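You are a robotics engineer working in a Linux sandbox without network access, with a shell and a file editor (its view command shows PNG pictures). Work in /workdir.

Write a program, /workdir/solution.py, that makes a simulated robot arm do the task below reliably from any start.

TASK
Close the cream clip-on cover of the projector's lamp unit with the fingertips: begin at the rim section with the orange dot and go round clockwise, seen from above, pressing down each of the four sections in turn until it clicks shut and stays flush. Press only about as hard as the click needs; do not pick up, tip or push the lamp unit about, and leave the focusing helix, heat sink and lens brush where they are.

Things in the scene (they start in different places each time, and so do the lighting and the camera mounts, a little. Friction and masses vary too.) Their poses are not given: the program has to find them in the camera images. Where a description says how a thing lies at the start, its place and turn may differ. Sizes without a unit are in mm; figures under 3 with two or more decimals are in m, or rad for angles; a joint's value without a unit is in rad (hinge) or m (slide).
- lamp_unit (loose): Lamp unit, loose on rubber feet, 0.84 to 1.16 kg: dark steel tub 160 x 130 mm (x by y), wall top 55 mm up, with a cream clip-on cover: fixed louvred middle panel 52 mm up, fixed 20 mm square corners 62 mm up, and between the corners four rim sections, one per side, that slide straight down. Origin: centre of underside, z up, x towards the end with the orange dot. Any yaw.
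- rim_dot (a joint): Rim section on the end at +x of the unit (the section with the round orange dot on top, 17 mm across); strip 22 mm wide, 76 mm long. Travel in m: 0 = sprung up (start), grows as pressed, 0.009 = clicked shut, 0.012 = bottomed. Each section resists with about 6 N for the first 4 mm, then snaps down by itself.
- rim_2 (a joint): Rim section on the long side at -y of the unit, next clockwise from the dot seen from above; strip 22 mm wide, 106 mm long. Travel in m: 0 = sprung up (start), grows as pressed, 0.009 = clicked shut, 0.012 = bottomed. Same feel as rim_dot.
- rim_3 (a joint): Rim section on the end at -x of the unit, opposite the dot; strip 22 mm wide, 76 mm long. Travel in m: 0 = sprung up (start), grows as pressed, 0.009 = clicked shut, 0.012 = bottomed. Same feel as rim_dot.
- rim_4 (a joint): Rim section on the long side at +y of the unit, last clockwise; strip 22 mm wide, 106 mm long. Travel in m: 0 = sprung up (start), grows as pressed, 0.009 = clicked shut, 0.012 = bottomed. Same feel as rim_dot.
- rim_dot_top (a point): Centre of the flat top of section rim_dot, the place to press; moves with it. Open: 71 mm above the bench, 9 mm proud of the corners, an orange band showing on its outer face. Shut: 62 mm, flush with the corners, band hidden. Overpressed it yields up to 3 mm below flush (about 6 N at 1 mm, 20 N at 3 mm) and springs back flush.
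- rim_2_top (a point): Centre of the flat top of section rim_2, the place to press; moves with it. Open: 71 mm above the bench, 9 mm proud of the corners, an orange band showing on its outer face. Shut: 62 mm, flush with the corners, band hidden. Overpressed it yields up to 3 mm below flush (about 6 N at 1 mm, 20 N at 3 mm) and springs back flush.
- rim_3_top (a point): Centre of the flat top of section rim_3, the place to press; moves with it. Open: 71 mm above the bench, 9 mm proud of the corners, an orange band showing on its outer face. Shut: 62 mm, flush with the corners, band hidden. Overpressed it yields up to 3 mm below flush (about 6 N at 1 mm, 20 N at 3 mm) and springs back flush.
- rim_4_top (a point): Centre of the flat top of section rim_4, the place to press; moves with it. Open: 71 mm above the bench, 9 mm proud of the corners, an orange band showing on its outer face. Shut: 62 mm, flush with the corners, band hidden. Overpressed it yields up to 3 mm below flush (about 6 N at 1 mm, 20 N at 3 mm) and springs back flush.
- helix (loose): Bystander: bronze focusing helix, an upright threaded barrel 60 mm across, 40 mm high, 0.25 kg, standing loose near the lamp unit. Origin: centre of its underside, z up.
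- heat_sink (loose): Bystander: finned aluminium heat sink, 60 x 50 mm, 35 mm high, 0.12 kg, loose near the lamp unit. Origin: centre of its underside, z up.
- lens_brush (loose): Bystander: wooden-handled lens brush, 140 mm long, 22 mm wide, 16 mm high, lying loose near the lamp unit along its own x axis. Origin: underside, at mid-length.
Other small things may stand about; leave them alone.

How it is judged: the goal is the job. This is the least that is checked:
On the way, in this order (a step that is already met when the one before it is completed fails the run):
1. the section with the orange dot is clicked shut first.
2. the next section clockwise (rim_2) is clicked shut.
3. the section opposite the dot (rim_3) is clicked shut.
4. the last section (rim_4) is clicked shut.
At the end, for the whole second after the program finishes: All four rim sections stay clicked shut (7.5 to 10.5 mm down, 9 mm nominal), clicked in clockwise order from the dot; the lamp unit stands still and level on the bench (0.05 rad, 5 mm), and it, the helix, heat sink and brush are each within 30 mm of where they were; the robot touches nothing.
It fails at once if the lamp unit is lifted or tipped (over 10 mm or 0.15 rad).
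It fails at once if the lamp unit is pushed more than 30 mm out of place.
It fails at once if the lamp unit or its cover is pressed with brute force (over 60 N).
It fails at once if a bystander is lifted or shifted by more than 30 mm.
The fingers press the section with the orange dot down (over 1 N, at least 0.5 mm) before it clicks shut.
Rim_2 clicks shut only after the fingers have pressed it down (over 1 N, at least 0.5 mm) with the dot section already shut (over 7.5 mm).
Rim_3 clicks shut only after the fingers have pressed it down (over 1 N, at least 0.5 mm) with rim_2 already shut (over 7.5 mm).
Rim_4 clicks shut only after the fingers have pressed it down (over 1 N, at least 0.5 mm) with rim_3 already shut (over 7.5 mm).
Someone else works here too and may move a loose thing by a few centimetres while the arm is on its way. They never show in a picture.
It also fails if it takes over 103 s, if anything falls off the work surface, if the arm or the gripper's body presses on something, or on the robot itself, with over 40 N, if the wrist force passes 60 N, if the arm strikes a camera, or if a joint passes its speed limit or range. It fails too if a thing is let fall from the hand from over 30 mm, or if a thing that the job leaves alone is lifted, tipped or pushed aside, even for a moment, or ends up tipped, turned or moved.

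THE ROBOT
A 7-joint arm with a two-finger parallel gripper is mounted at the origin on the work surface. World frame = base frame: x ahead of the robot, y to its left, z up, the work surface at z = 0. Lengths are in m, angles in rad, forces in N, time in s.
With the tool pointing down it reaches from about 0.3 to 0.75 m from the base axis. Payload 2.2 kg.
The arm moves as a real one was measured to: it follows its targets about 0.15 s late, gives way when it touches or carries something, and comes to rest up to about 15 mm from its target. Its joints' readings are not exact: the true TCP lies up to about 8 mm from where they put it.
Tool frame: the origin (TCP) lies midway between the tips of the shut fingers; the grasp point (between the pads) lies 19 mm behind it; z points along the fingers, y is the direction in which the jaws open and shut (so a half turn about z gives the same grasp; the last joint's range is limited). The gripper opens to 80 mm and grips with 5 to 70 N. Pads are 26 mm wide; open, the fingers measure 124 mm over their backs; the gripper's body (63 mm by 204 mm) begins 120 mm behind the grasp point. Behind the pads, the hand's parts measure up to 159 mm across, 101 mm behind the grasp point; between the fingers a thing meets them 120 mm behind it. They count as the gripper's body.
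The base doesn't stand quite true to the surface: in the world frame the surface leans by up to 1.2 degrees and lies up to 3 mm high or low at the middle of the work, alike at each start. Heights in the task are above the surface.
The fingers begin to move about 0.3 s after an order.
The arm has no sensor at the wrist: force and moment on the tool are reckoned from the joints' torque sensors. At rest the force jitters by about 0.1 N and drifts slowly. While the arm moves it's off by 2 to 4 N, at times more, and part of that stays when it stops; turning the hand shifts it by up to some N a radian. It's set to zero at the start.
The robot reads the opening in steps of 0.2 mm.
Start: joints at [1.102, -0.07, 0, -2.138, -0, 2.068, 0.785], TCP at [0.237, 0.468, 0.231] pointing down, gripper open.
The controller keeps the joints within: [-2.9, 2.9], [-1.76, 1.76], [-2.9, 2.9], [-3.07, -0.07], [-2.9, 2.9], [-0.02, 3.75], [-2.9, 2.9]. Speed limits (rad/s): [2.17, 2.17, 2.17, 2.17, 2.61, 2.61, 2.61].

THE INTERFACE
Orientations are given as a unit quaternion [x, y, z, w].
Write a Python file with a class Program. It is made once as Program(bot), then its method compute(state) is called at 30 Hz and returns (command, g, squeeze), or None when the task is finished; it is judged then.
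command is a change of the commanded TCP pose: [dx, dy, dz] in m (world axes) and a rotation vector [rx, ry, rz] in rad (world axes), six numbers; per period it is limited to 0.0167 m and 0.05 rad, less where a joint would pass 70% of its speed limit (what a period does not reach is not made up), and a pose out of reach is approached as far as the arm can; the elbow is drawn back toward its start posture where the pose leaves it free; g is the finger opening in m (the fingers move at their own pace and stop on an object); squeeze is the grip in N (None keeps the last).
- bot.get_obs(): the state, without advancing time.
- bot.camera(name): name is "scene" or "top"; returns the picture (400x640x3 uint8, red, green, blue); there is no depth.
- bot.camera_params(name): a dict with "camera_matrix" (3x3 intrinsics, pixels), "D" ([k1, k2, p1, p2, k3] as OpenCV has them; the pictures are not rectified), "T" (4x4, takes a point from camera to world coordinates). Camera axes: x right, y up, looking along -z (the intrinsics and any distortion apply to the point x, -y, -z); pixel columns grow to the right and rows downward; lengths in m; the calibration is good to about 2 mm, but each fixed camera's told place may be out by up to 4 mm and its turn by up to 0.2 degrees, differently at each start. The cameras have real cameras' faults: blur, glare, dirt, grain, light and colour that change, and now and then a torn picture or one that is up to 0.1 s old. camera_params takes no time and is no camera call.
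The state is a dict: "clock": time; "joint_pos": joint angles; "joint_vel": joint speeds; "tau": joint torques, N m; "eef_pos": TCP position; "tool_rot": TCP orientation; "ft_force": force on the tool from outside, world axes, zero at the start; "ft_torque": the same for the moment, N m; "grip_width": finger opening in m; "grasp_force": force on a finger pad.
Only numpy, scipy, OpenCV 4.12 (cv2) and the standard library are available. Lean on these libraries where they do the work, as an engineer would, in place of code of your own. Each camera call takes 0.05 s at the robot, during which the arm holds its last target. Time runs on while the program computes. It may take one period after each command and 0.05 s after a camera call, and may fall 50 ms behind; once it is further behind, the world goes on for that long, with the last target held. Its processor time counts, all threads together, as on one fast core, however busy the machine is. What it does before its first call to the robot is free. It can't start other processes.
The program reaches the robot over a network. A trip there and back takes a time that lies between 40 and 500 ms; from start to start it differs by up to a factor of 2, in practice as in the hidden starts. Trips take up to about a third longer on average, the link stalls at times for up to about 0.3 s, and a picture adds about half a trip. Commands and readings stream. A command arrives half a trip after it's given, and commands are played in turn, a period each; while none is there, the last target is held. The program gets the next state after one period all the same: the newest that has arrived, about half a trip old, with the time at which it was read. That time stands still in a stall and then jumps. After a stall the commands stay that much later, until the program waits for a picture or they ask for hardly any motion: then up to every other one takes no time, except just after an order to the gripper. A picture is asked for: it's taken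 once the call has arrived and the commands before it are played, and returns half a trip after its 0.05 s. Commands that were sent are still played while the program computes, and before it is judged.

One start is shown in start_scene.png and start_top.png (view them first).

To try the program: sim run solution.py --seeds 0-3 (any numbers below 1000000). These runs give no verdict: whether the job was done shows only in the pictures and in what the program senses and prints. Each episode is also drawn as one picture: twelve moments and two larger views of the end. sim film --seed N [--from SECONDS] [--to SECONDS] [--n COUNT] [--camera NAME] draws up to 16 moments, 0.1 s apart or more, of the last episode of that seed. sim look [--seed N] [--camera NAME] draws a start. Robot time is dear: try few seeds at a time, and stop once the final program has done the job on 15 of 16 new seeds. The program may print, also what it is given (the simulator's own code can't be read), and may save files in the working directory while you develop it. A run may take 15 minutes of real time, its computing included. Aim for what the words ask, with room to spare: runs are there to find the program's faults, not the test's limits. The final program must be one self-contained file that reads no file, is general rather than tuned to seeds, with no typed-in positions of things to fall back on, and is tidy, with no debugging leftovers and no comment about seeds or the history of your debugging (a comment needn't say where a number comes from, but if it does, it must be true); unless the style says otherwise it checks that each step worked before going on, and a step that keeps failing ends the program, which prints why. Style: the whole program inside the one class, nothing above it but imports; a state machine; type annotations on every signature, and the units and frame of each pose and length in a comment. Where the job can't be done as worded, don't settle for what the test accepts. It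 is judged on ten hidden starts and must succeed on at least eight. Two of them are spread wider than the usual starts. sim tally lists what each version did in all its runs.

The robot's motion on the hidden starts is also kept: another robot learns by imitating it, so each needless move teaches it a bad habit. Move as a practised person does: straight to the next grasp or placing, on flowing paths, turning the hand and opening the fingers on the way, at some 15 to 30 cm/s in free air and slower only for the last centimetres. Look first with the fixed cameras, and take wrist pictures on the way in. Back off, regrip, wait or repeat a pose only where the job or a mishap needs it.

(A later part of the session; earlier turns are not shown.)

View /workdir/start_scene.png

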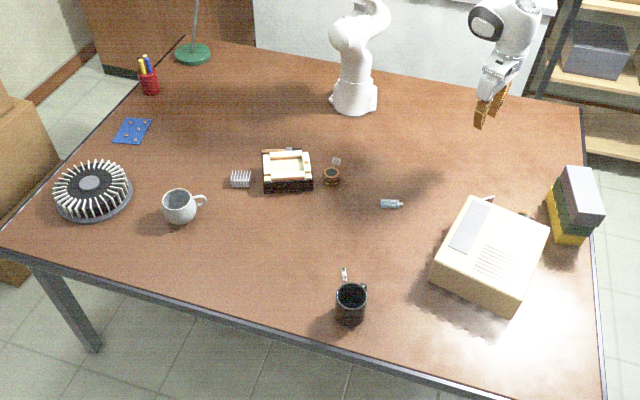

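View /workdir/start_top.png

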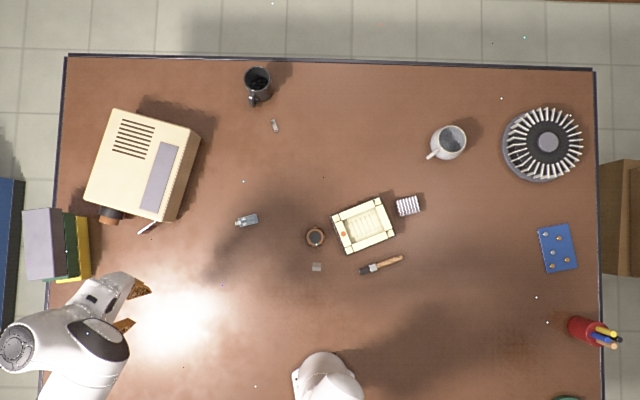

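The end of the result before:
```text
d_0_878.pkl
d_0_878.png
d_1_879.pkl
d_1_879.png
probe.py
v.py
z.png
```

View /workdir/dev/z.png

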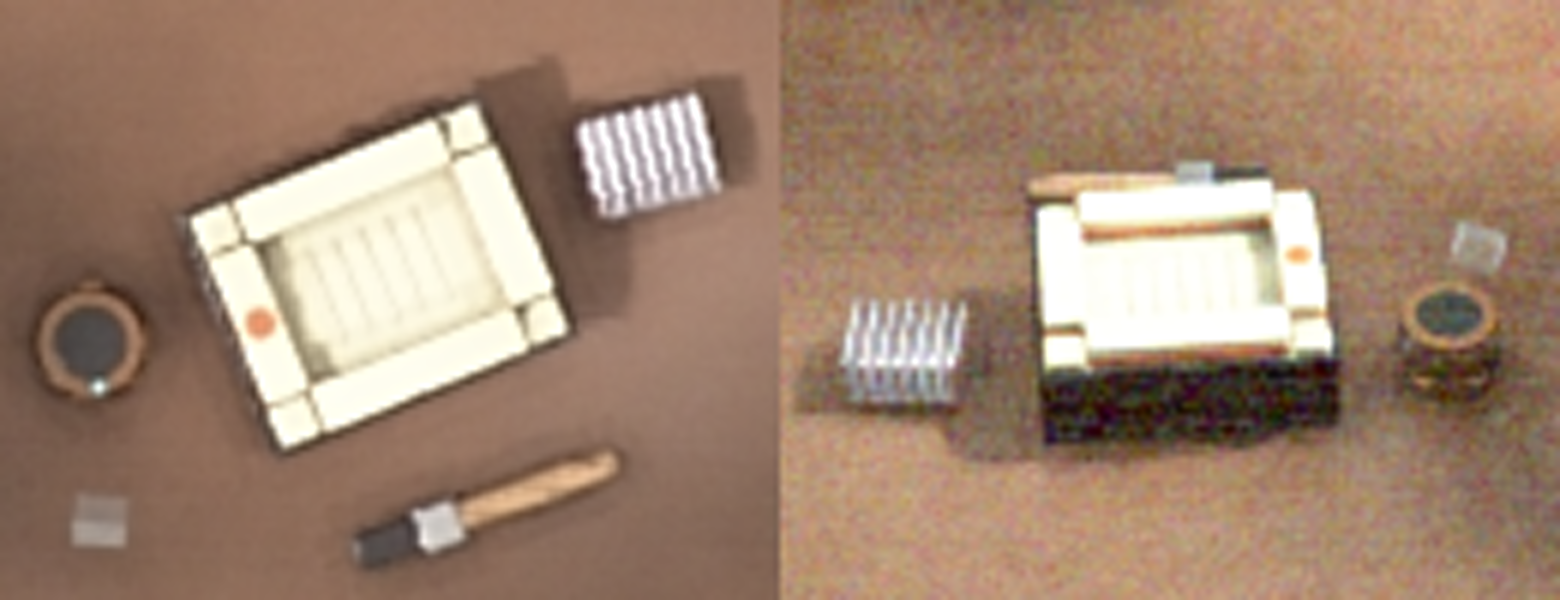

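```bash
cd /workdir; mkdir -p dev/look; for s in $(seq 0 23); do for c in top scene; do p=$(sim look --seed $s --camera $c | sed 's/picture: //'); mv $p dev/look/${c}_$s.png; done; done; python3 - <<'E'
import cv2,numpy as np
for c,sl in(('top',np.s_[90:330,180:500]),('scene',np.s_[90:330,160:480])):
    ims=[cv2.imread(f'dev/look/{c}_{s}.png') for s in range(24)]
    print(ims[0].shape)
    ims=[i[sl] for i in ims]
    cv2.imwrite(f'dev/m_{c}.png',np.vstack([np.hstack(ims[i*6:i*6+6]) for i in range(4)]))
a=cv2.imread('dev/look/scene_2.png')[20:130,440:550];b=cv2.imread('dev/look/top_2.png')[250:360,70:180]
cv2.imwrite('dev/z.png',cv2.resize(np.hstack([a,b]),None,fx=7,fy=7,interpolation=cv2.INTER_CUBIC))
E
```

View /workdir/dev/m_top.png

View /workdir/dev/m_scene.png

View /workdir/dev/z.png

```text
(400, 640, 3)
(400, 640, 3)
```

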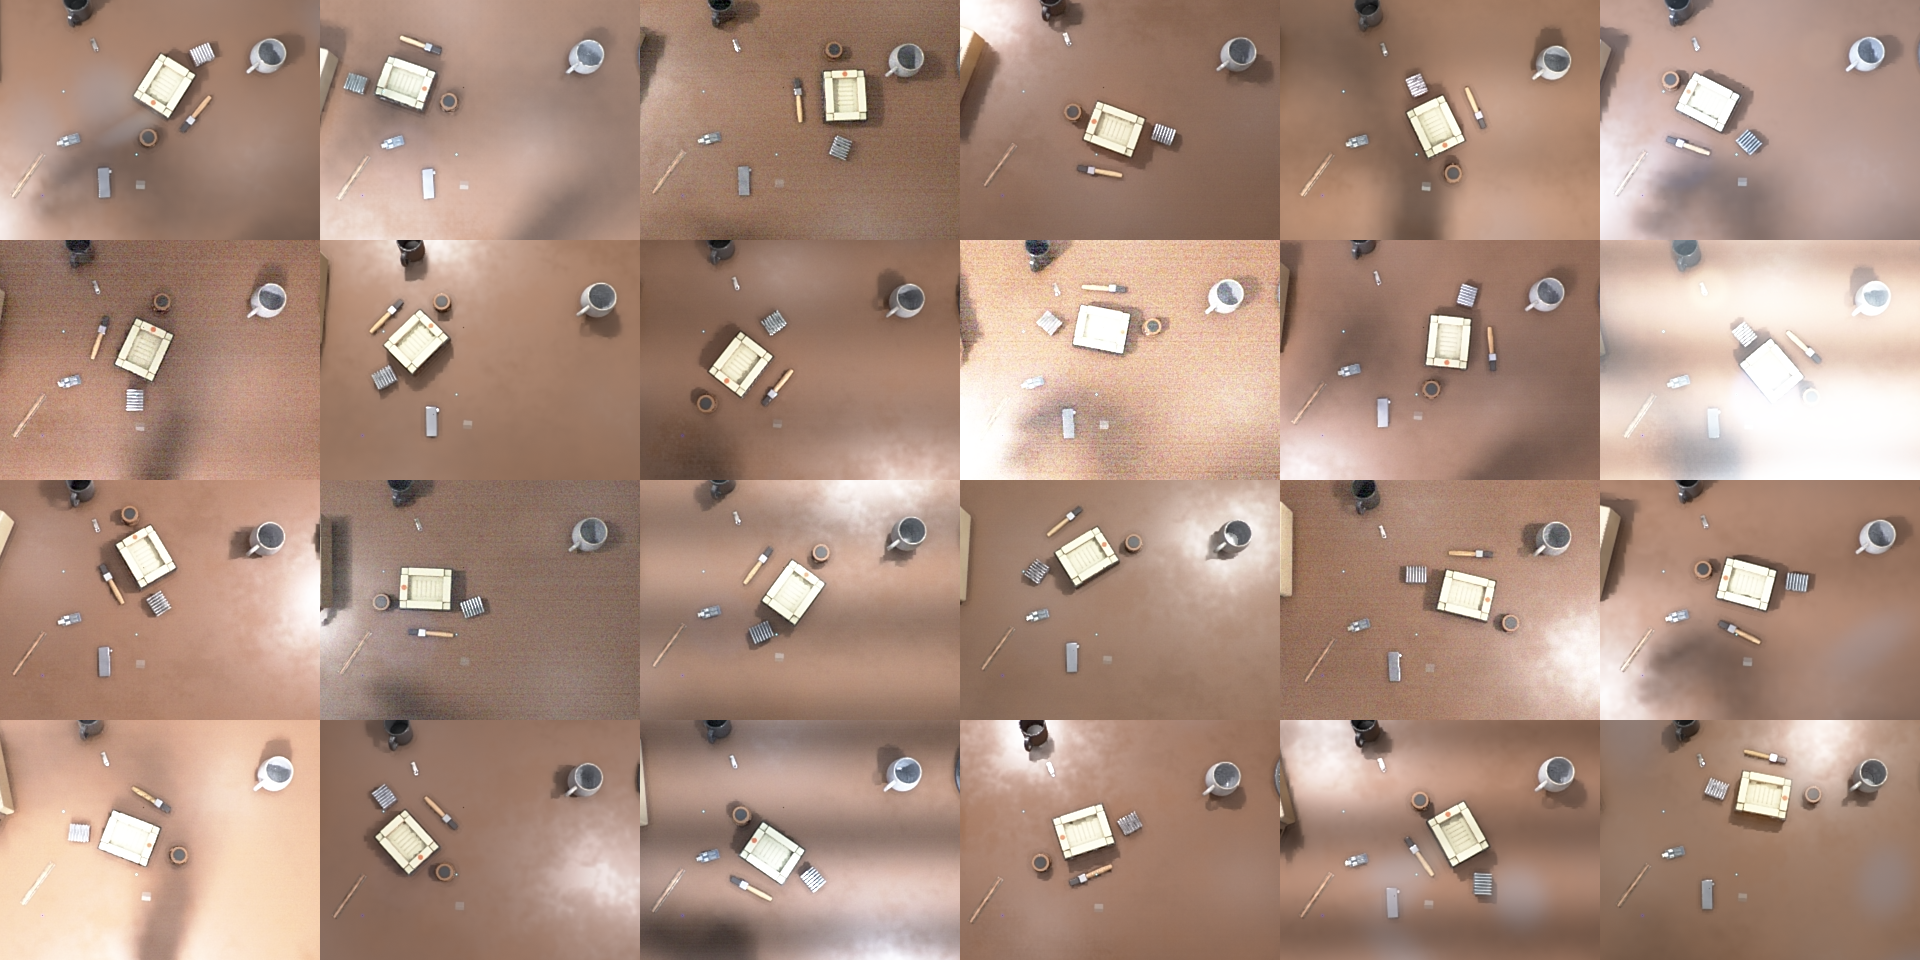

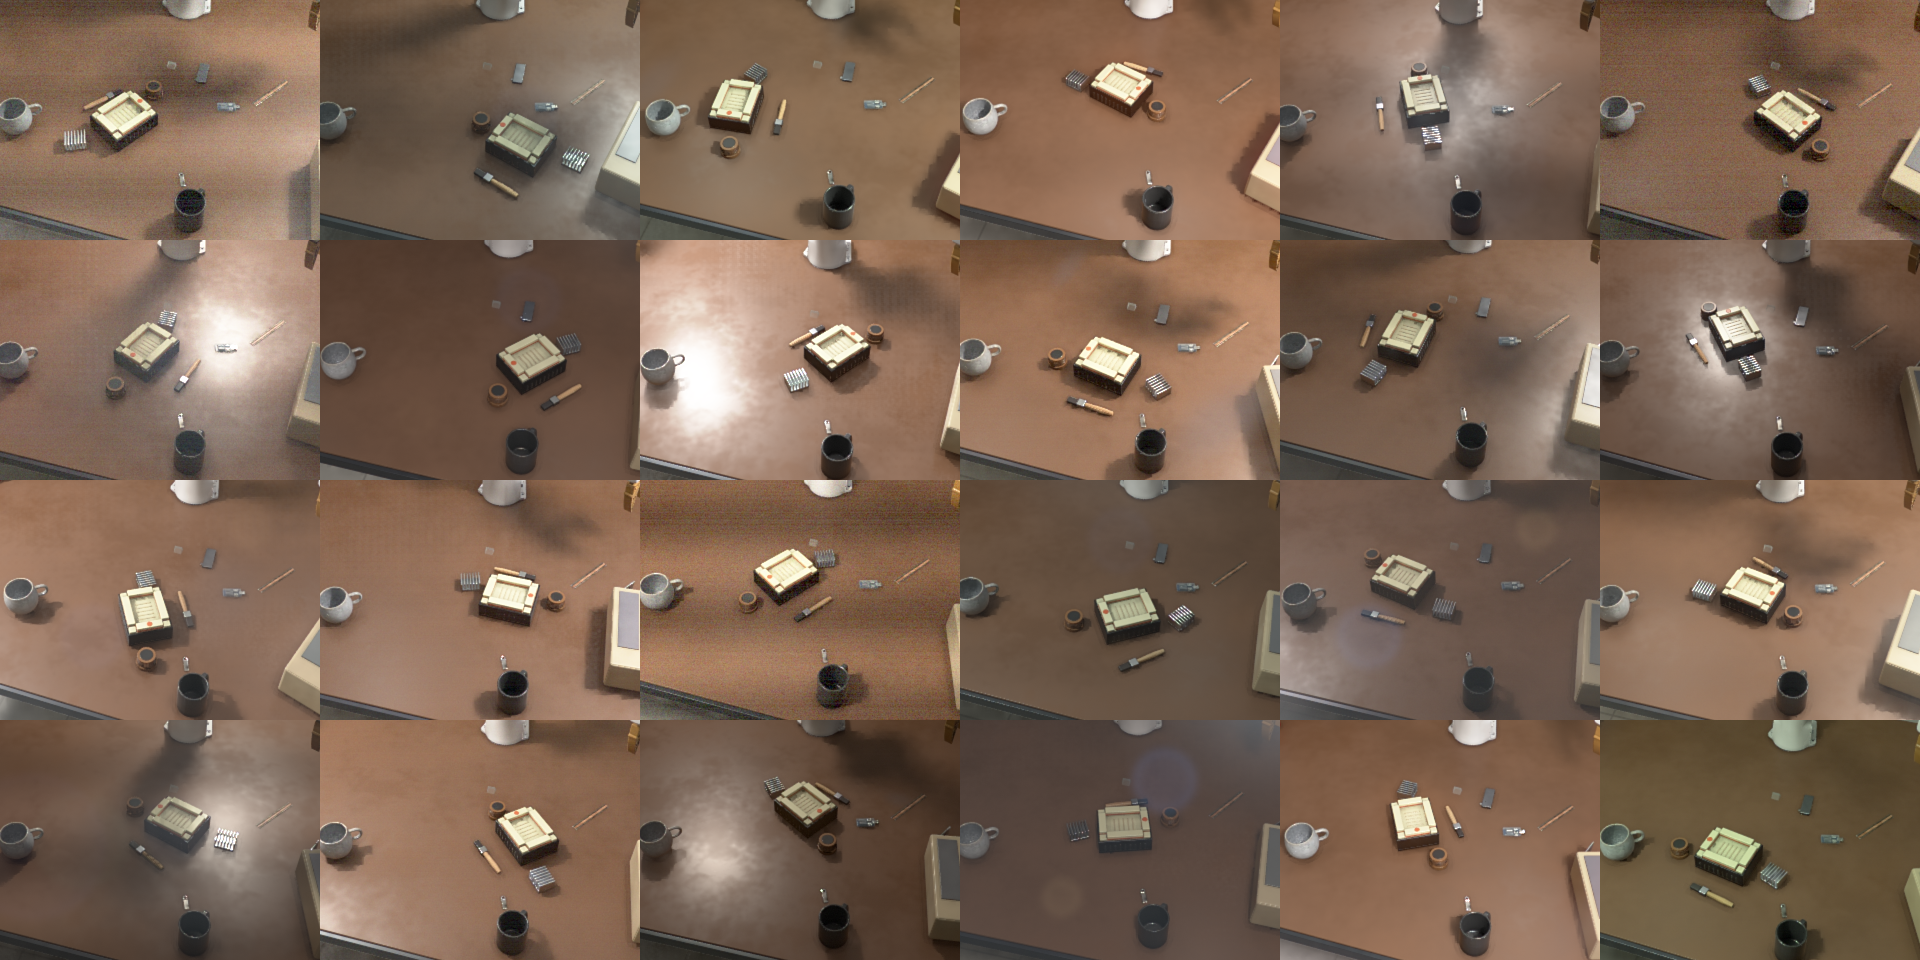

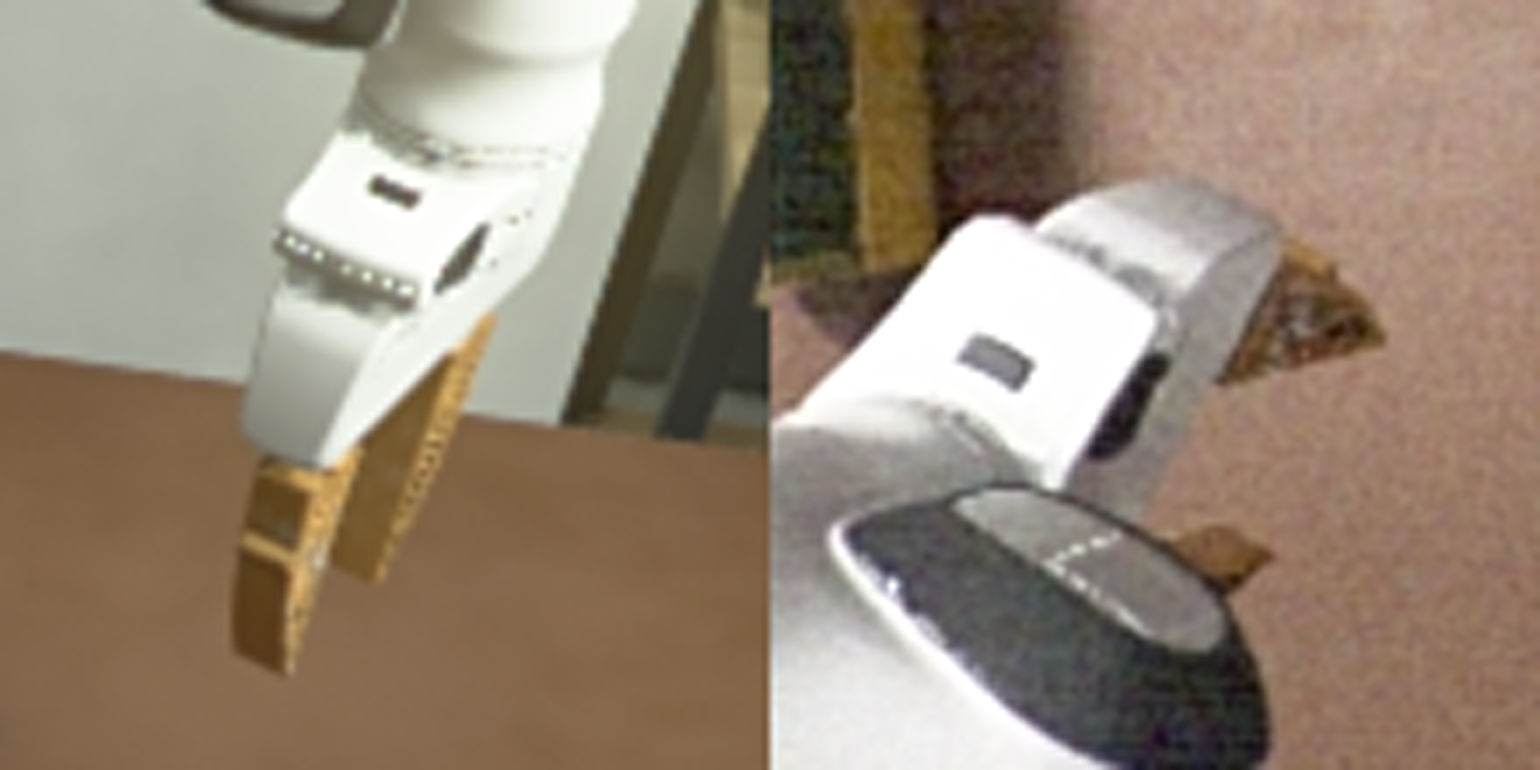

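```bash
cd /workdir; cat > dev/geo.py <<'E'
import pickle,glob,cv2,numpy as np
def proj(p,P):
    T=np.linalg.inv(p['T']);c=(P@T[:3,:3].T+T[:3,3])*[1,-1,-1]
    return cv2.projectPoints(c.reshape(-1,1,3),np.zeros(3),np.zeros(3),p['camera_matrix'],p['D'])[0].reshape(-1,2)
out=[]
for f,c in zip(sorted(glob.glob('dev/d_*.pkl')),[(0.54,-0.09),(0.57,0.12)]):
    d=pickle.load(open(f,'rb'));row=[]
    for cam in('top','scene'):
        g=np.mgrid[-130:130:.5,-130:130:.5]/1000
        P=np.stack([c[0]-g[0],c[1]-g[1],0*g[0]+.071],-1).reshape(-1,3)
        m=proj(d['p'][cam],P).reshape(520,520,2).astype('f4')
        ims=[i for n,i in d['im'] if n==cam]
        print(cam,[i.mean((0,1)).round(1) for i in ims])
        im=np.mean(ims,0).astype('f4')
        row.append(cv2.remap(im,m,None,cv2.INTER_CUBIC))
    out.append(np.hstack(row))
cv2.imwrite('dev/z.png',np.vstack(out).clip(0,255).astype('u1')[:,:,::-1])
E
python3 dev/geo.py
```

View /workdir/dev/z.png

```text
top [array([163.7, 145.8, 137.8]), array([163.7, 145.8, 137.8]), array([163.7, 145.8, 137.8])]
scene [array([141.5, 125.7, 110.7]), array([139.2, 123.7, 109. ]), array([141.7, 125.9, 110.9])]
top [array([181.7, 168.1, 162.9]), array([181.7, 168.1, 162.9]), array([181.7, 168.1, 162.9])]
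scene [array([102.3,  95.4,  84.9]), array([105.2,  98.1,  87.3]), array([102.3,  95.4,  84.9])]
```

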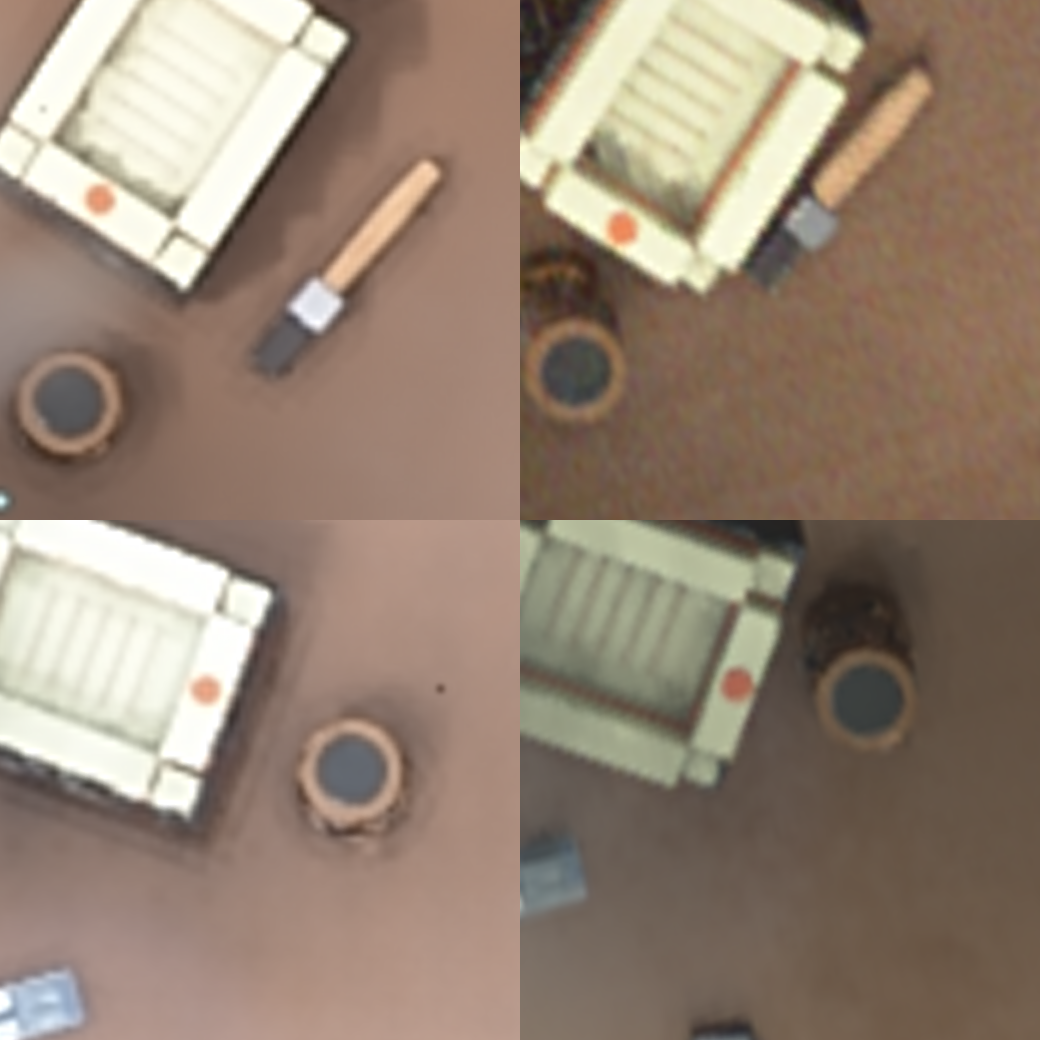

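```bash
cd /workdir; cat > dev/vis.py <<'E'
import cv2, numpy as np, time
from scipy.optimize import least_squares
class V:
    BENCH,TUB,PANEL,SIDE_X,SIDE_Y,TOP,BAND,DOT=range(8)
    NL=8
    OUT=(0.076,0.061); BANDZ=(0.055,0.063); BLUR=0.7; DOTX=0.065
    def __init__(s,cams): s.cams=cams
    def project(s,cam,P):
        p=s.cams[cam];T=p['T']
        c=((P.reshape(-1,3)-T[:3,3])@T[:3,:3])*[1,-1,-1]
        return cv2.projectPoints(c,np.zeros(3),np.zeros(3),p['camera_matrix'],p['D'])[0].reshape(*P.shape[:-1],2)
    def place(s,pose,P):
        c,n=np.cos(pose[2]),np.sin(pose[2])
        return P@np.array([[c,n,0],[-n,c,0],[0,0,1]])+[pose[0],pose[1],0]
    def faces(s,cam,pose,shut):
        eye=s.place([0,0,-pose[2]],s.cams[cam]['T'][:3,3]-[pose[0],pose[1],0])
        F=[]
        def box(cx,cy,hx,hy,z0,z1,lx,ly,top):
            x=cx+hx*np.sign(eye[0]-cx);y=cy+hy*np.sign(eye[1]-cy)
            if abs(eye[0]-cx)>hx:F.append((lx,[(x,cy-hy,z0),(x,cy+hy,z0),(x,cy+hy,z1),(x,cy-hy,z1)]))
            if abs(eye[1]-cy)>hy:F.append((ly,[(cx-hx,y,z0),(cx+hx,y,z0),(cx+hx,y,z1),(cx-hx,y,z1)]))
            if top:F.append((top,[(cx-hx,cy-hy,z1),(cx+hx,cy-hy,z1),(cx+hx,cy+hy,z1),(cx-hx,cy+hy,z1)]))
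        ox,oy=s.OUT
        box(0,0,.08,.065,.002,.055,s.TUB,s.TUB,s.TUB)
        box(0,0,ox-.02,oy-.02,.055,.055,s.PANEL,s.PANEL,s.PANEL)
        B=[(a*(ox-.01),b*(oy-.01),.01,.01,.062) for a in(-1,1) for b in(-1,1)]
        for k,(a,b) in enumerate(((1,0),(0,-1),(-1,0),(0,1))):
            B.append((a*(ox-.011),b*(oy-.011),.011 if a else .053,.038 if a else .011,.071-.009*shut[k]))
        for cx,cy,hx,hy,z in sorted(B,key=lambda b:-abs(b[0]-eye[0])-abs(b[1]-eye[1])):
            box(cx,cy,hx,hy,.055,z,s.SIDE_X,s.SIDE_Y,s.TOP)
            zb=s.BANDZ[1]+z-.071
            if zb>.055: box(cx,cy,hx,hy,.055,zb,s.BAND,s.BAND,0)
        a=np.linspace(0,2*np.pi,12,endpoint=False)
        F.append((s.DOT,np.c_[s.DOTX+.0087*np.cos(a),.0087*np.sin(a),0*a+.071-.009*shut[0]]))
        return F
    def render(s,cam,pose,shut,roi):
        x0,y0,w,h=roi;S=4
        F=s.faces(cam,pose,shut)
        uv=s.project(cam,s.place(pose,np.concatenate([f for _,f in F])))
        uv=np.round((((uv-[x0,y0])+.5)*S-.5)*16).astype(np.int32)
        L=np.zeros((h*S,w*S),np.uint8);i=0
        for l,f in F:
            cv2.fillConvexPoly(L,uv[i:i+len(f)],l,cv2.LINE_8,4);i+=len(f)
        C=np.dstack([cv2.resize(cv2.compare(L,l,cv2.CMP_EQ),(w,h),interpolation=cv2.INTER_AREA) for l in range(s.NL)]).astype('f4')/255
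        return cv2.GaussianBlur(C,(0,0),s.BLUR)
    def roi(s,cam,pose,m=8):
        P=np.array([(a*.08,b*.065,z) for a in(-1,1) for b in(-1,1) for z in(0,.071)])
        x,y,w,h=cv2.boundingRect(s.project(cam,s.place(pose,P)).astype('f4'))
        return x-m,y-m,w+2*m,h+2*m
    def fitter(s,cam,im,pose,shut):
        roi=s.roi(cam,pose);x,y,w,h=roi
        I=cv2.getRectSubPix(im,(w,h),(x+(w-1)/2,y+(h-1)/2)).astype('f4')
        C=s.render(cam,pose,shut,roi)
        use=cv2.dilate((C[...,2:].sum(2)>.5).astype('u1'),cv2.getStructuringElement(cv2.MORPH_ELLIPSE,(11,11)))>0
        v,u=np.nonzero(use);g=np.c_[u/w-.5,v/h-.5];Y=I[use]
        def res(p,sh=shut,full=False):
            C=s.render(cam,p,sh,roi)[use]
            A=np.c_[C,C[:,:1]*g,C[:,2:].sum(1,keepdims=True)*g]
            col=np.linalg.solve(A.T@A+1e-3*np.eye(A.shape[1]),A.T@Y)
            if full:
                M=I.copy();M[use]=A@col;return I,M,col
            return (A@col-Y).ravel()/Y.std(0).mean()
        return res
    def refine(s,cam,im,pose,shut):
        res=s.fitter(cam,im,pose,shut)
        st=np.array([.001,.001,.015])
        def jac(p): 
            return np.stack([(res(p+d)-res(p-d))/(2*d.sum()) for d in np.diag(st)],1)
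        r=least_squares(res,pose,jac,x_scale=st,loss='soft_l1',f_scale=.3,max_nfev=10,ftol=2e-3)
        return r.x,np.sqrt(np.mean(r.fun**2)),res
    # coarse
    CELL=.003
    def ortho(s,cam,c,half):
        n=[int(h/s.CELL) for h in half]
        g=np.mgrid[-n[0]:n[0]+1,-n[1]:n[1]+1]*s.CELL
        return s.project(cam,np.stack([c[0]+g[0],c[1]+g[1],0*g[0]+.067],-1)).astype('f4'),np.stack([c[0]+g[0],c[1]+g[1]],-1)
    def edges(s,g,soft):
        g=cv2.GaussianBlur(g,(0,0),1.0)
        e=np.dstack([cv2.Sobel(g,cv2.CV_32F,1,0),cv2.Sobel(g,cv2.CV_32F,0,1)])/8
        return e/np.sqrt((e*e).sum(2,keepdims=True)+soft**2)
    SHADE=np.array([.45,.1,.85,.75,.75,1,.45,1],'f4')
    def search(s,cam,im,c,half,yaws,shut):
        m,xy=s.ortho(cam,c,(half[0]+.135,half[1]+.135))
        E=s.edges(cv2.remap(im[...,1].astype('f4'),m,None,cv2.INTER_LINEAR),5.)
        tm,_=s.ortho(cam,c,(.135,.135));n=tm.shape[0]//2
        out=[]
        for yaw in yaws:
            pose=[c[0],c[1],yaw];roi=s.roi(cam,pose)
            T=cv2.remap(s.render(cam,pose,shut,roi)@s.SHADE,tm-np.array(roi[:2],'f4'),None,cv2.INTER_LINEAR,borderMode=cv2.BORDER_REPLICATE)
            T=s.edges(T,.1)
            out.append(cv2.matchTemplate(E,T,cv2.TM_CCORR)/np.linalg.norm(T,axis=2).sum())
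        return np.array(out),xy[n:-n,n:-n]
E
cat > dev/t1.py <<'E'
import sys;sys.path.insert(0,'dev')
from vis import *
import pickle,glob
cv2.setNumThreads(1)
d=pickle.load(open(sorted(glob.glob('dev/d_*.pkl'))[0],'rb'))
v=V(d['p']);yaws=np.radians(np.arange(0,180,7.5));tiles=[];fits=[]
for sd in range(24):
  for cam in('top','scene'):
    im=cv2.imread(f'dev/look/{cam}_{sd}.png')[:,:,::-1].copy()
    t=time.time();S,xy=v.search(cam,im,(.55,0),(.25,.35),yaws,[0]*4);t1=time.time()-t
    k,i,j=np.unravel_index(S.argmax(),S.shape);p=np.r_[xy[i,j],yaws[k]]
    far=np.linalg.norm(xy-xy[i,j],axis=2)>.02
    t=time.time();p,r,res=v.refine(cam,im,p,[0]*4);t2=time.time()-t
    a,b=[np.sum(res(p+[0,0,q])**2) for q in(0,np.pi)]
    if b<a:p[2]+=np.pi
    p,r,res=v.refine(cam,im,p,[0]*4)
    print(sd,cam,p.round(3),'score %.2f 2nd %.2f rms %.2f flip %.3f t %.2f %.2f'%(S.max(),S.max(0)[far].max(),r,abs(a-b)/min(a,b),t1,t2))
    I,M,_=res(p,full=True);tiles.append(cv2.resize(np.vstack([I,M]),(240,480),interpolation=cv2.INTER_CUBIC));fits.append((cam,im,p))
pickle.dump(fits,open('dev/fits.pk','wb'))
cv2.imwrite('dev/z.png',np.vstack([np.hstack(tiles[i*8:i*8+8]) for i in range(3)]).clip(0,255).astype('u1')[:,:,::-1])
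E
OMP_NUM_THREADS=1 python3 dev/t1.py
```

View /workdir/dev/z.png

```text
0 top [ 0.623 -0.044  2.568] score 0.75 2nd 0.40 rms 0.31 flip 0.070 t 0.22 0.09
0 scene [ 0.612 -0.044  2.579] score 0.78 2nd 0.42 rms 0.28 flip 0.079 t 0.22 0.09
1 top [0.633 0.192 4.368] score 0.73 2nd 0.38 rms 0.36 flip 0.029 t 0.21 0.11
1 scene [0.63  0.199 4.389] score 0.71 2nd 0.35 rms 0.28 flip 0.102 t 0.21 0.13
2 top [ 0.593 -0.162  0.032] score 0.76 2nd 0.41 rms 0.44 flip 0.023 t 0.18 0.07
2 scene [ 0.583 -0.143  0.073] score 0.78 2nd 0.34 rms 0.30 flip 0.037 t 0.19 0.09
3 top [ 0.494 -0.011  1.211] score 0.78 2nd 0.40 rms 0.37 flip 0.033 t 0.18 0.09
3 scene [0.455 0.029 1.265] score 0.79 2nd 0.42 rms 0.25 flip 0.090 t 0.18 0.08
4 top [ 0.502 -0.016  3.579] score 0.70 2nd 0.37 rms 0.37 flip 0.025 t 0.19 0.05
4 scene [ 0.519 -0.01   3.628] score 0.68 2nd 0.31 rms 0.49 flip 0.014 t 0.19 0.07
5 top [0.575 0.125 1.097] score 0.66 2nd 0.32 rms 0.32 flip 0.020 t 0.24 0.09
5 scene [0.555 0.141 1.082] score 0.76 2nd 0.33 rms 0.28 flip 0.095 t 0.20 0.08
6 top [0.551 0.017 5.844] score 0.73 2nd 0.43 rms 0.35 flip 0.080 t 0.21 0.10
6 scene [0.558 0.011 5.886] score 0.76 2nd 0.34 rms 0.31 flip 0.060 t 0.22 0.13
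7 top [0.578 0.159 5.492] score 0.78 2nd 0.47 rms 0.34 flip 0.039 t 0.22 0.11
7 scene [0.546 0.211 5.568] score 0.72 2nd 0.42 rms 0.21 flip 0.208 t 0.22 0.09
8 top [0.509 0.144 2.477] score 0.79 2nd 0.42 rms 0.40 flip 0.058 t 0.20 0.07
8 scene [0.516 0.161 2.532] score 0.74 2nd 0.46 rms 0.39 flip 0.024 t 0.20 0.11
9 top [0.614 0.025 4.516] score 0.58 2nd 0.35 rms 0.34 flip 0.013 t 0.19 0.07
9 scene [0.609 0.029 4.512] score 0.77 2nd 0.41 rms 0.26 flip 0.086 t 0.19 0.10
10 top [ 0.574 -0.055  3.035] score 0.76 2nd 0.40 rms 0.38 flip 0.032 t 0.20 0.06
10 scene [ 0.522 -0.063  3.074] score 0.72 2nd 0.37 rms 0.25 flip 0.128 t 0.21 0.08
11 top [ 0.484 -0.064  0.69 ] score 0.42 2nd 0.27 rms 0.47 flip 0.000 t 0.21 0.11
11 scene [ 0.494 -0.044  3.827] score 0.77 2nd 0.37 rms 0.38 flip 0.010 t 0.20 0.08
12 top [0.652 0.011 0.517] score 0.80 2nd 0.39 rms 0.36 flip 0.045 t 0.21 0.10
12 scene [0.65  0.032 0.504] score 0.73 2nd 0.30 rms 0.38 flip 0.043 t 0.21 0.07
13 top [0.555 0.13  1.523] score 0.71 2nd 0.40 rms 0.40 flip 0.041 t 0.22 0.07
13 scene [0.554 0.146 1.571] score 0.73 2nd 0.45 rms 0.37 flip 0.025 t 0.19 0.05
14 top [ 0.544 -0.011  5.642] score 0.74 2nd 0.38 rms 0.31 flip 0.029 t 0.19 0.11
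14 scene [ 0.498 -0.007  5.663] score 0.83 2nd 0.39 rms 0.18 flip 0.153 t 0.18 0.11
15 top [0.653 0.069 5.266] score 0.82 2nd 0.46 rms 0.37 flip 0.026 t 0.19 0.08
15 scene [0.631 0.095 5.291] score 0.77 2nd 0.41 rms 0.22 flip 0.187 t 0.18 0.08
16 top [ 0.535 -0.108  4.464] score 0.75 2nd 0.48 rms 0.37 flip 0.021 t 0.19 0.07
16 scene [ 0.54  -0.072  4.496] score 0.70 2nd 0.34 rms 0.35 flip 0.052 t 0.19 0.09
17 top [0.568 0.01  1.3  ] score 0.78 2nd 0.39 rms 0.32 flip 0.046 t 0.20 0.07
17 scene [0.565 0.034 1.373] score 0.75 2nd 0.38 rms 0.26 flip 0.077 t 0.19 0.09
18 top [0.527 0.062 4.345] score 0.61 2nd 0.37 rms 0.37 flip 0.048 t 0.19 0.08
18 scene [0.501 0.094 4.404] score 0.67 2nd 0.34 rms 0.33 flip 0.022 t 0.19 0.06
19 top [0.516 0.185 3.882] score 0.75 2nd 0.40 rms 0.38 flip 0.032 t 0.22 0.12
19 scene [0.522 0.191 3.912] score 0.76 2nd 0.29 rms 0.32 flip 0.062 t 0.21 0.09
20 top [0.481 0.051 0.967] score 0.66 2nd 0.40 rms 0.38 flip 0.080 t 0.20 0.11
20 scene [0.45  0.042 1.019] score 0.76 2nd 0.33 rms 0.31 flip 0.074 t 0.21 0.07
21 top [0.547 0.078 1.878] score 0.76 2nd 0.39 rms 0.31 flip 0.078 t 0.22 0.12
21 scene [0.537 0.059 1.929] score 0.71 2nd 0.38 rms 0.27 flip 0.148 t 0.21 0.07
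22 top [ 0.538 -0.083  0.491] score 0.80 2nd 0.39 rms 0.35 flip 0.056 t 0.22 0.13
22 scene [ 0.541 -0.036  0.48 ] score 0.79 2nd 0.35 rms 0.28 flip 0.018 t 0.22 0.08
23 top [ 0.655 -0.043  4.508] score 0.67 2nd 0.46 rms 0.40 flip 0.030 t 0.22 0.10
23 scene [ 0.664 -0.012  4.524] score 0.74 2nd 0.42 rms 0.28 flip 0.091 t 0.21 0.08
```

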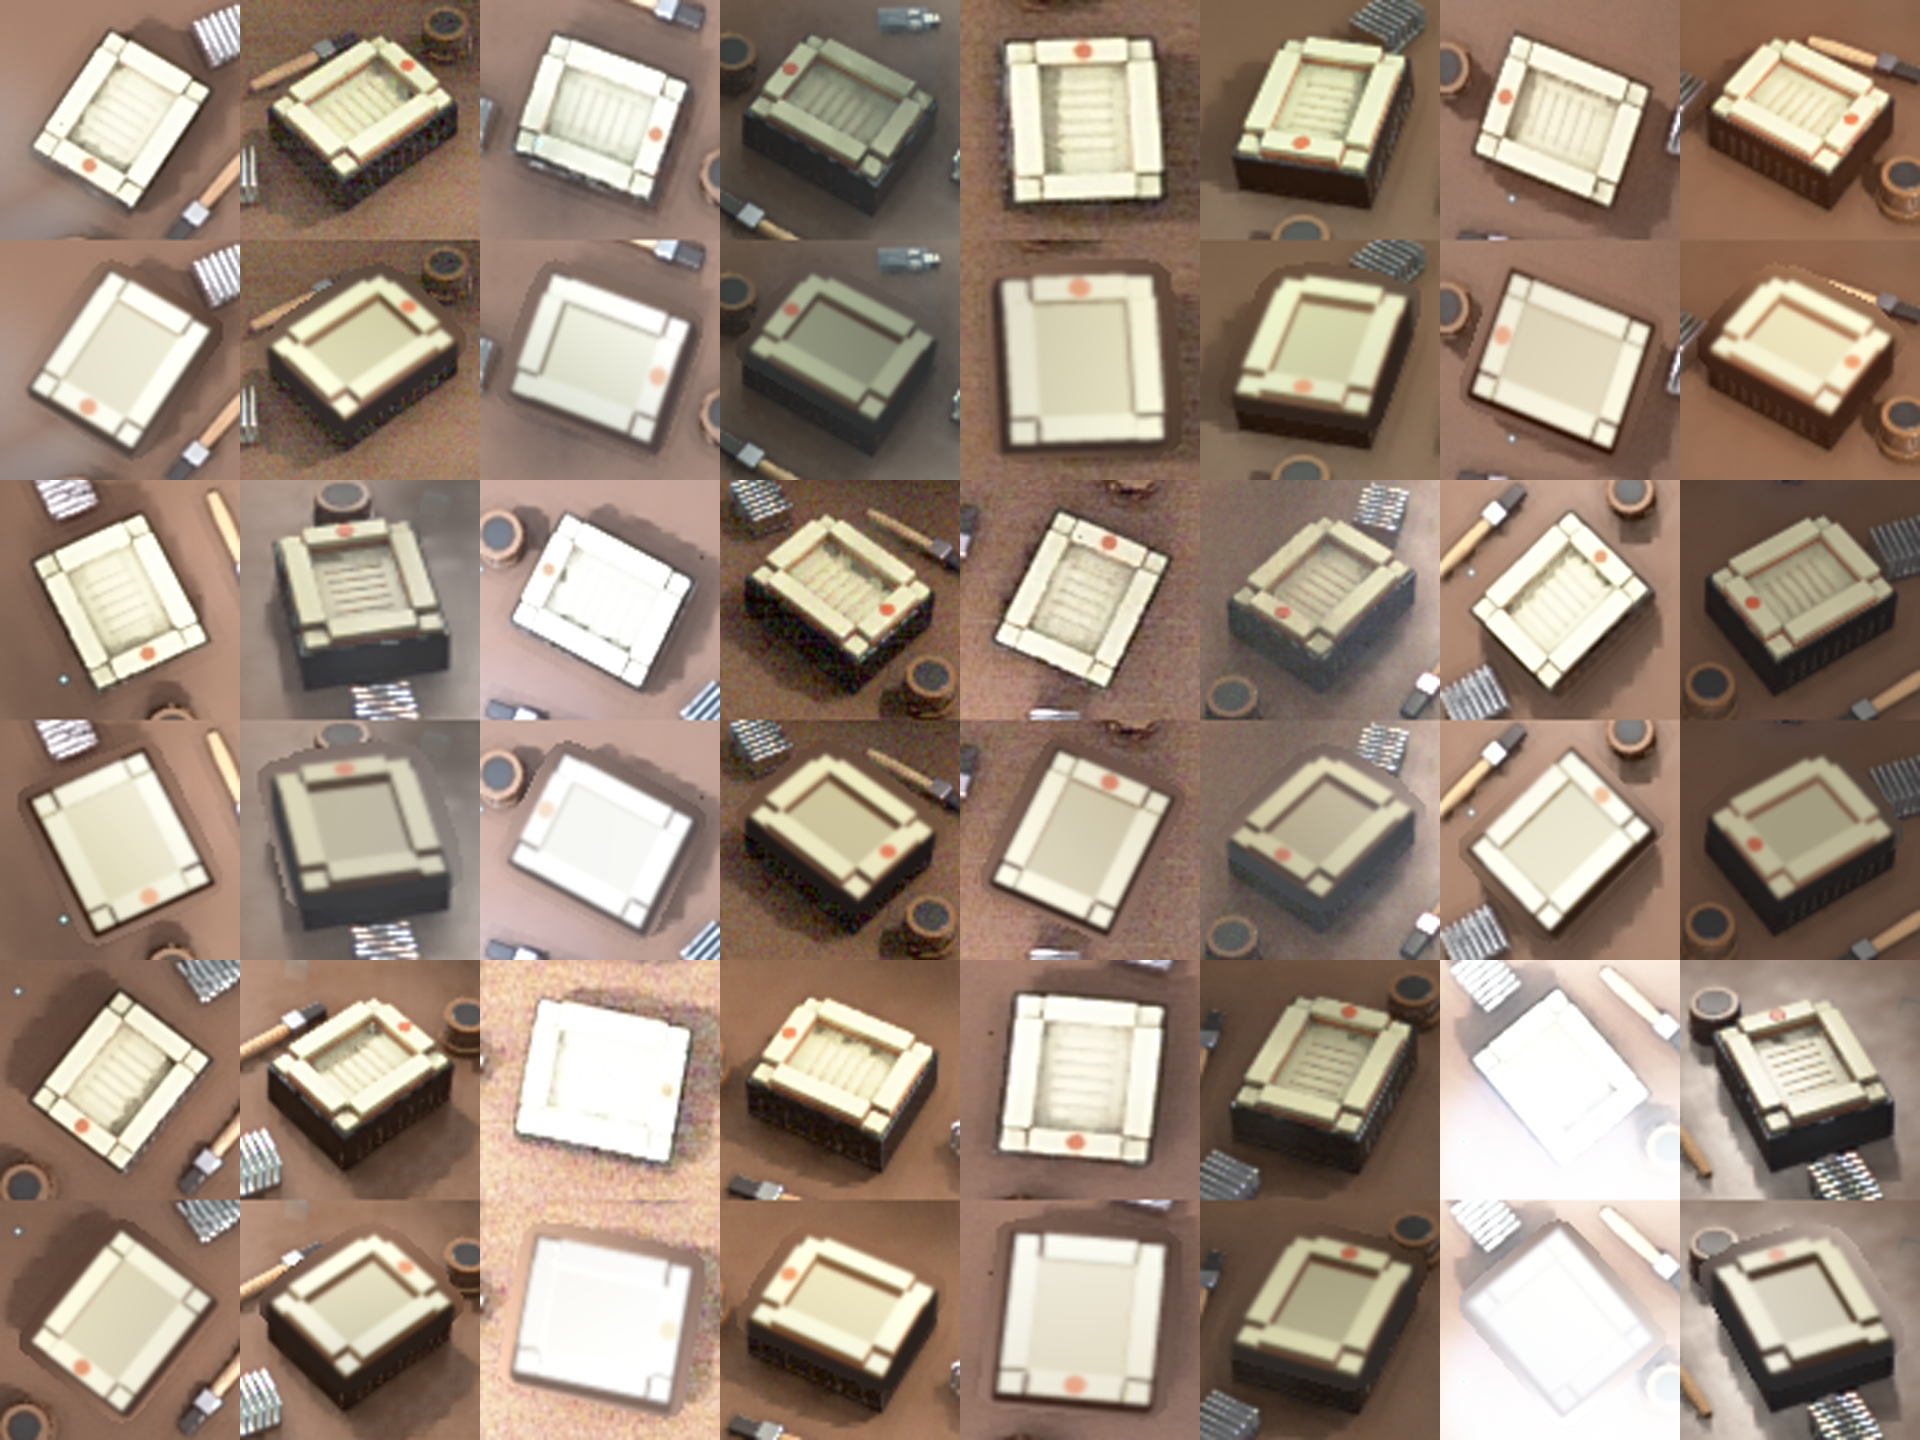

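```bash
cd /workdir; cat > dev/t2.py <<'E'
import sys;sys.path.insert(0,'dev')
from vis import *
import pickle,glob
cv2.setNumThreads(1)
d=pickle.load(open(sorted(glob.glob('dev/d_*.pkl'))[0],'rb'))
fits=pickle.load(open('dev/fits.pk','rb'))[:20]
def ev(**k):
    v=V(d['p']);v.__dict__.update(k)
    r=np.array([v.refine(c,im,p,[0]*4)[1] for c,im,p in fits]);print(k,r[::2].mean().round(4),r[1::2].mean().round(4),flush=True)
for b in(.7,.5,.3):ev(BLUR=b)
for o in(.075,.076,.077,.078):ev(BLUR=.4,OUT=(o,o-.015))
for z in(.059,.061,.063,.065):ev(BLUR=.4,BANDZ=(.055,z))
for z in(.063,.064,.065,.066,.067):ev(BLUR=.4,DOTX=z)
E
OMP_NUM_THREADS=1 python3 dev/t2.py
```

```bash
cd /workdir; cat > dev/head2.py <<'E'
import pickle,os
from scipy.spatial.transform import Rotation as R
class Program:
    def __init__(s,bot):
        s.bot=bot; s.v=V({c:bot.camera_params(c) for c in('top','scene')}); s.log=[];s.pics=[]; s.gen=s.run(); s.tag=''
    def compute(s,st):
        s.st=st
        try: d=next(s.gen)
        except StopIteration:
            k=len([f for f in os.listdir('/workdir/dev') if f.startswith('e_')])
            pickle.dump(dict(log=s.log,pics=s.pics,p=s.v.cams,pose=s.pose),open('/workdir/dev/e_%03d_%d.pkl'%(k,os.getpid()),'wb'));return None
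        s.cmd=s.cmd+d[:3]
        s.log.append((s.tag,s.cmd.copy(),st))
        return d,0.,10.
    def move(s,to,T,rz=0):
        n=int(T*30);d=np.r_[to-s.cmd,0,0,rz];u=np.linspace(0,1,n+1);u=np.diff(u**3*(10-15*u+6*u*u))
        for a in u: yield d*a
    def wait(s,T):
        for i in range(int(T*30)): yield np.zeros(6)
    def pic(s,c):
        im=s.bot.camera(c);s.pics.append((c,im,s.bot.get_obs()));return im
    def run(s):
        s.cmd=s.st['eef_pos'].copy();v=s.v;yaws=np.radians(np.arange(0,180,7.5));P={}
        for cam in('top','scene'):
            im=s.pic(cam)
            S,xy=v.search(cam,im,(.55,0),(.25,.35),yaws,[0]*4)
            k,i,j=np.unravel_index(S.argmax(),S.shape);p=np.r_[xy[i,j],yaws[k]]
            p,r,res=v.refine(cam,im,p,[0]*4)
            a,b=[np.sum(res(p+[0,0,q])**2) for q in(0,np.pi)]
            if b<a:p[2]+=np.pi
            P[cam]=p;print(cam,p,s.bot.get_obs()['clock'])
        p=s.pose=.7*P['top']+.3*P['scene']
        pts=v.place(p,np.array([(.065,0,0),(0,-.05,0),(-.065,0,0),(0,.05,0)]))
        x=R.from_quat(s.st['tool_rot']).as_matrix()[:,0];y0=np.arctan2(x[1],x[0])
        y1=(p[2]+np.pi/4-.3+np.pi/4)%(np.pi/2)-np.pi/4+.3
        for k,q in enumerate(pts):
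            s.tag='go%d'%k
            yield from s.move(q+[0,0,.1],2.6 if k==0 else .9,y1-y0 if k==0 else 0)
            yield from s.wait(.8)
            s.pic('scene')
            if k==0:s.pic('top')
            yield from s.wait(.2)
            err=q-s.st['eef_pos'];print(k,'err',err-[0,0,-.1],s.st['ft_force'])
            f0=s.st['ft_force'][2];s.tag='down%d'%k
            vz=[.01,.02,.01,.03][k]
            while s.cmd[2]>.03 and s.st['ft_force'][2]-f0<[13,11,13,9][k]:
                lat=np.r_[(q-s.st['eef_pos'])[:2],0]*.03
                yield np.r_[lat+[0,0,-vz/30],0,0,0]
            s.tag='hold%d'%k
            yield from s.wait(.6)
            s.pic('scene')
            s.tag='up%d'%k
            yield from s.move(np.r_[s.cmd[:2],.1],.8)
        yield from s.move(s.cmd+[-.05,0,.1],1.)
        yield from s.wait(.6)
        s.pic('scene')
E
cat dev/vis.py dev/head2.py > dev/p2.py; sim run dev/p2.py --seeds 0-1
```

```text
{'BLUR': 0.7} 0.3585 0.3037
{'BLUR': 0.5} 0.3681 0.3139
{'BLUR': 0.3} 0.3902 0.334
{'BLUR': 0.4, 'OUT': (0.075, 0.06)} 0.3179 0.3037
{'BLUR': 0.4, 'OUT': (0.076, 0.061)} 0.3812 0.3258
{'BLUR': 0.4, 'OUT': (0.077, 0.062)} 0.4662 0.3747
{'BLUR': 0.4, 'OUT': (0.078, 0.063)} 0.5325 0.4358
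{'BLUR': 0.4, 'BANDZ': (0.055, 0.059)} 0.3801 0.3241
{'BLUR': 0.4, 'BANDZ': (0.055, 0.061)} 0.3816 0.3247
{'BLUR': 0.4, 'BANDZ': (0.055, 0.063)} 0.3812 0.3258
{'BLUR': 0.4, 'BANDZ': (0.055, 0.065)} 0.3795 0.3269
{'BLUR': 0.4, 'DOTX': 0.063} 0.3811 0.3262
{'BLUR': 0.4, 'DOTX': 0.064} 0.3811 0.3261
{'BLUR': 0.4, 'DOTX': 0.065} 0.3812 0.3258
{'BLUR': 0.4, 'DOTX': 0.066} 0.3816 0.3262
{'BLUR': 0.4, 'DOTX': 0.067} 0.382 0.3265
```

```text
seed 0: ran (41.51 s, 0.57 s of it while the program computed)
  peaks (forces smoothed over 0.04 s; joint_speed as a share of its limit): {'wrist_N': 19.97, 'joint_speed': 0.37}
  printed:
    top [ 0.62338517 -0.04359253  2.5675641 ] 0.6833
    scene [ 0.61207439 -0.04441862  2.57631828] 1.5
    0 err [ 0.00359476 -0.00217578  0.00076203] [ 2.86958711 -3.47749201 -0.82150054]
    1 err [-0.00017873 -0.00296643  0.00022825] [ 3.43285245 -2.84788122 -1.43587991]
    2 err [ 0.00059288 -0.00299909 -0.0006731 ] [ 3.87325169 -2.61620346 -0.93857407]
    3 err [ 0.00133194 -0.00291177  0.00226816] [ 4.52033714 -2.07565277 -0.23804272]
seed 1: ran (42.33 s, 0.61 s of it while the program computed)
  peaks (forces smoothed over 0.04 s; joint_speed as a share of its limit): {'wrist_N': 24.21, 'joint_speed': 0.3}
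  printed:
    top [0.63672603 0.2074998  4.35268089] 0.7833
    scene [0.64067202 0.20275219 4.36148732] 1.675
    0 err [ 0.00172004 -0.00229828  0.00073435] [-3.10900381 -0.23523319  1.67935234]
    1 err [-0.00272515 -0.00531954  0.003798  ] [-4.09061991 -0.46868216  0.17829261]
    2 err [ 0.00154536 -0.00246209 -0.00042318] [-1.37875126  0.26788094 -0.49066235]
    3 err [-0.00359009  0.00025129  0.0035161 ] [-2.8019476  -0.21103125  0.00521332]
seed 0 drawn, picture: /workdir/pics/film_4_0.png
seed 1 drawn, picture: /workdir/pics/film_4_1.png
2 run
```

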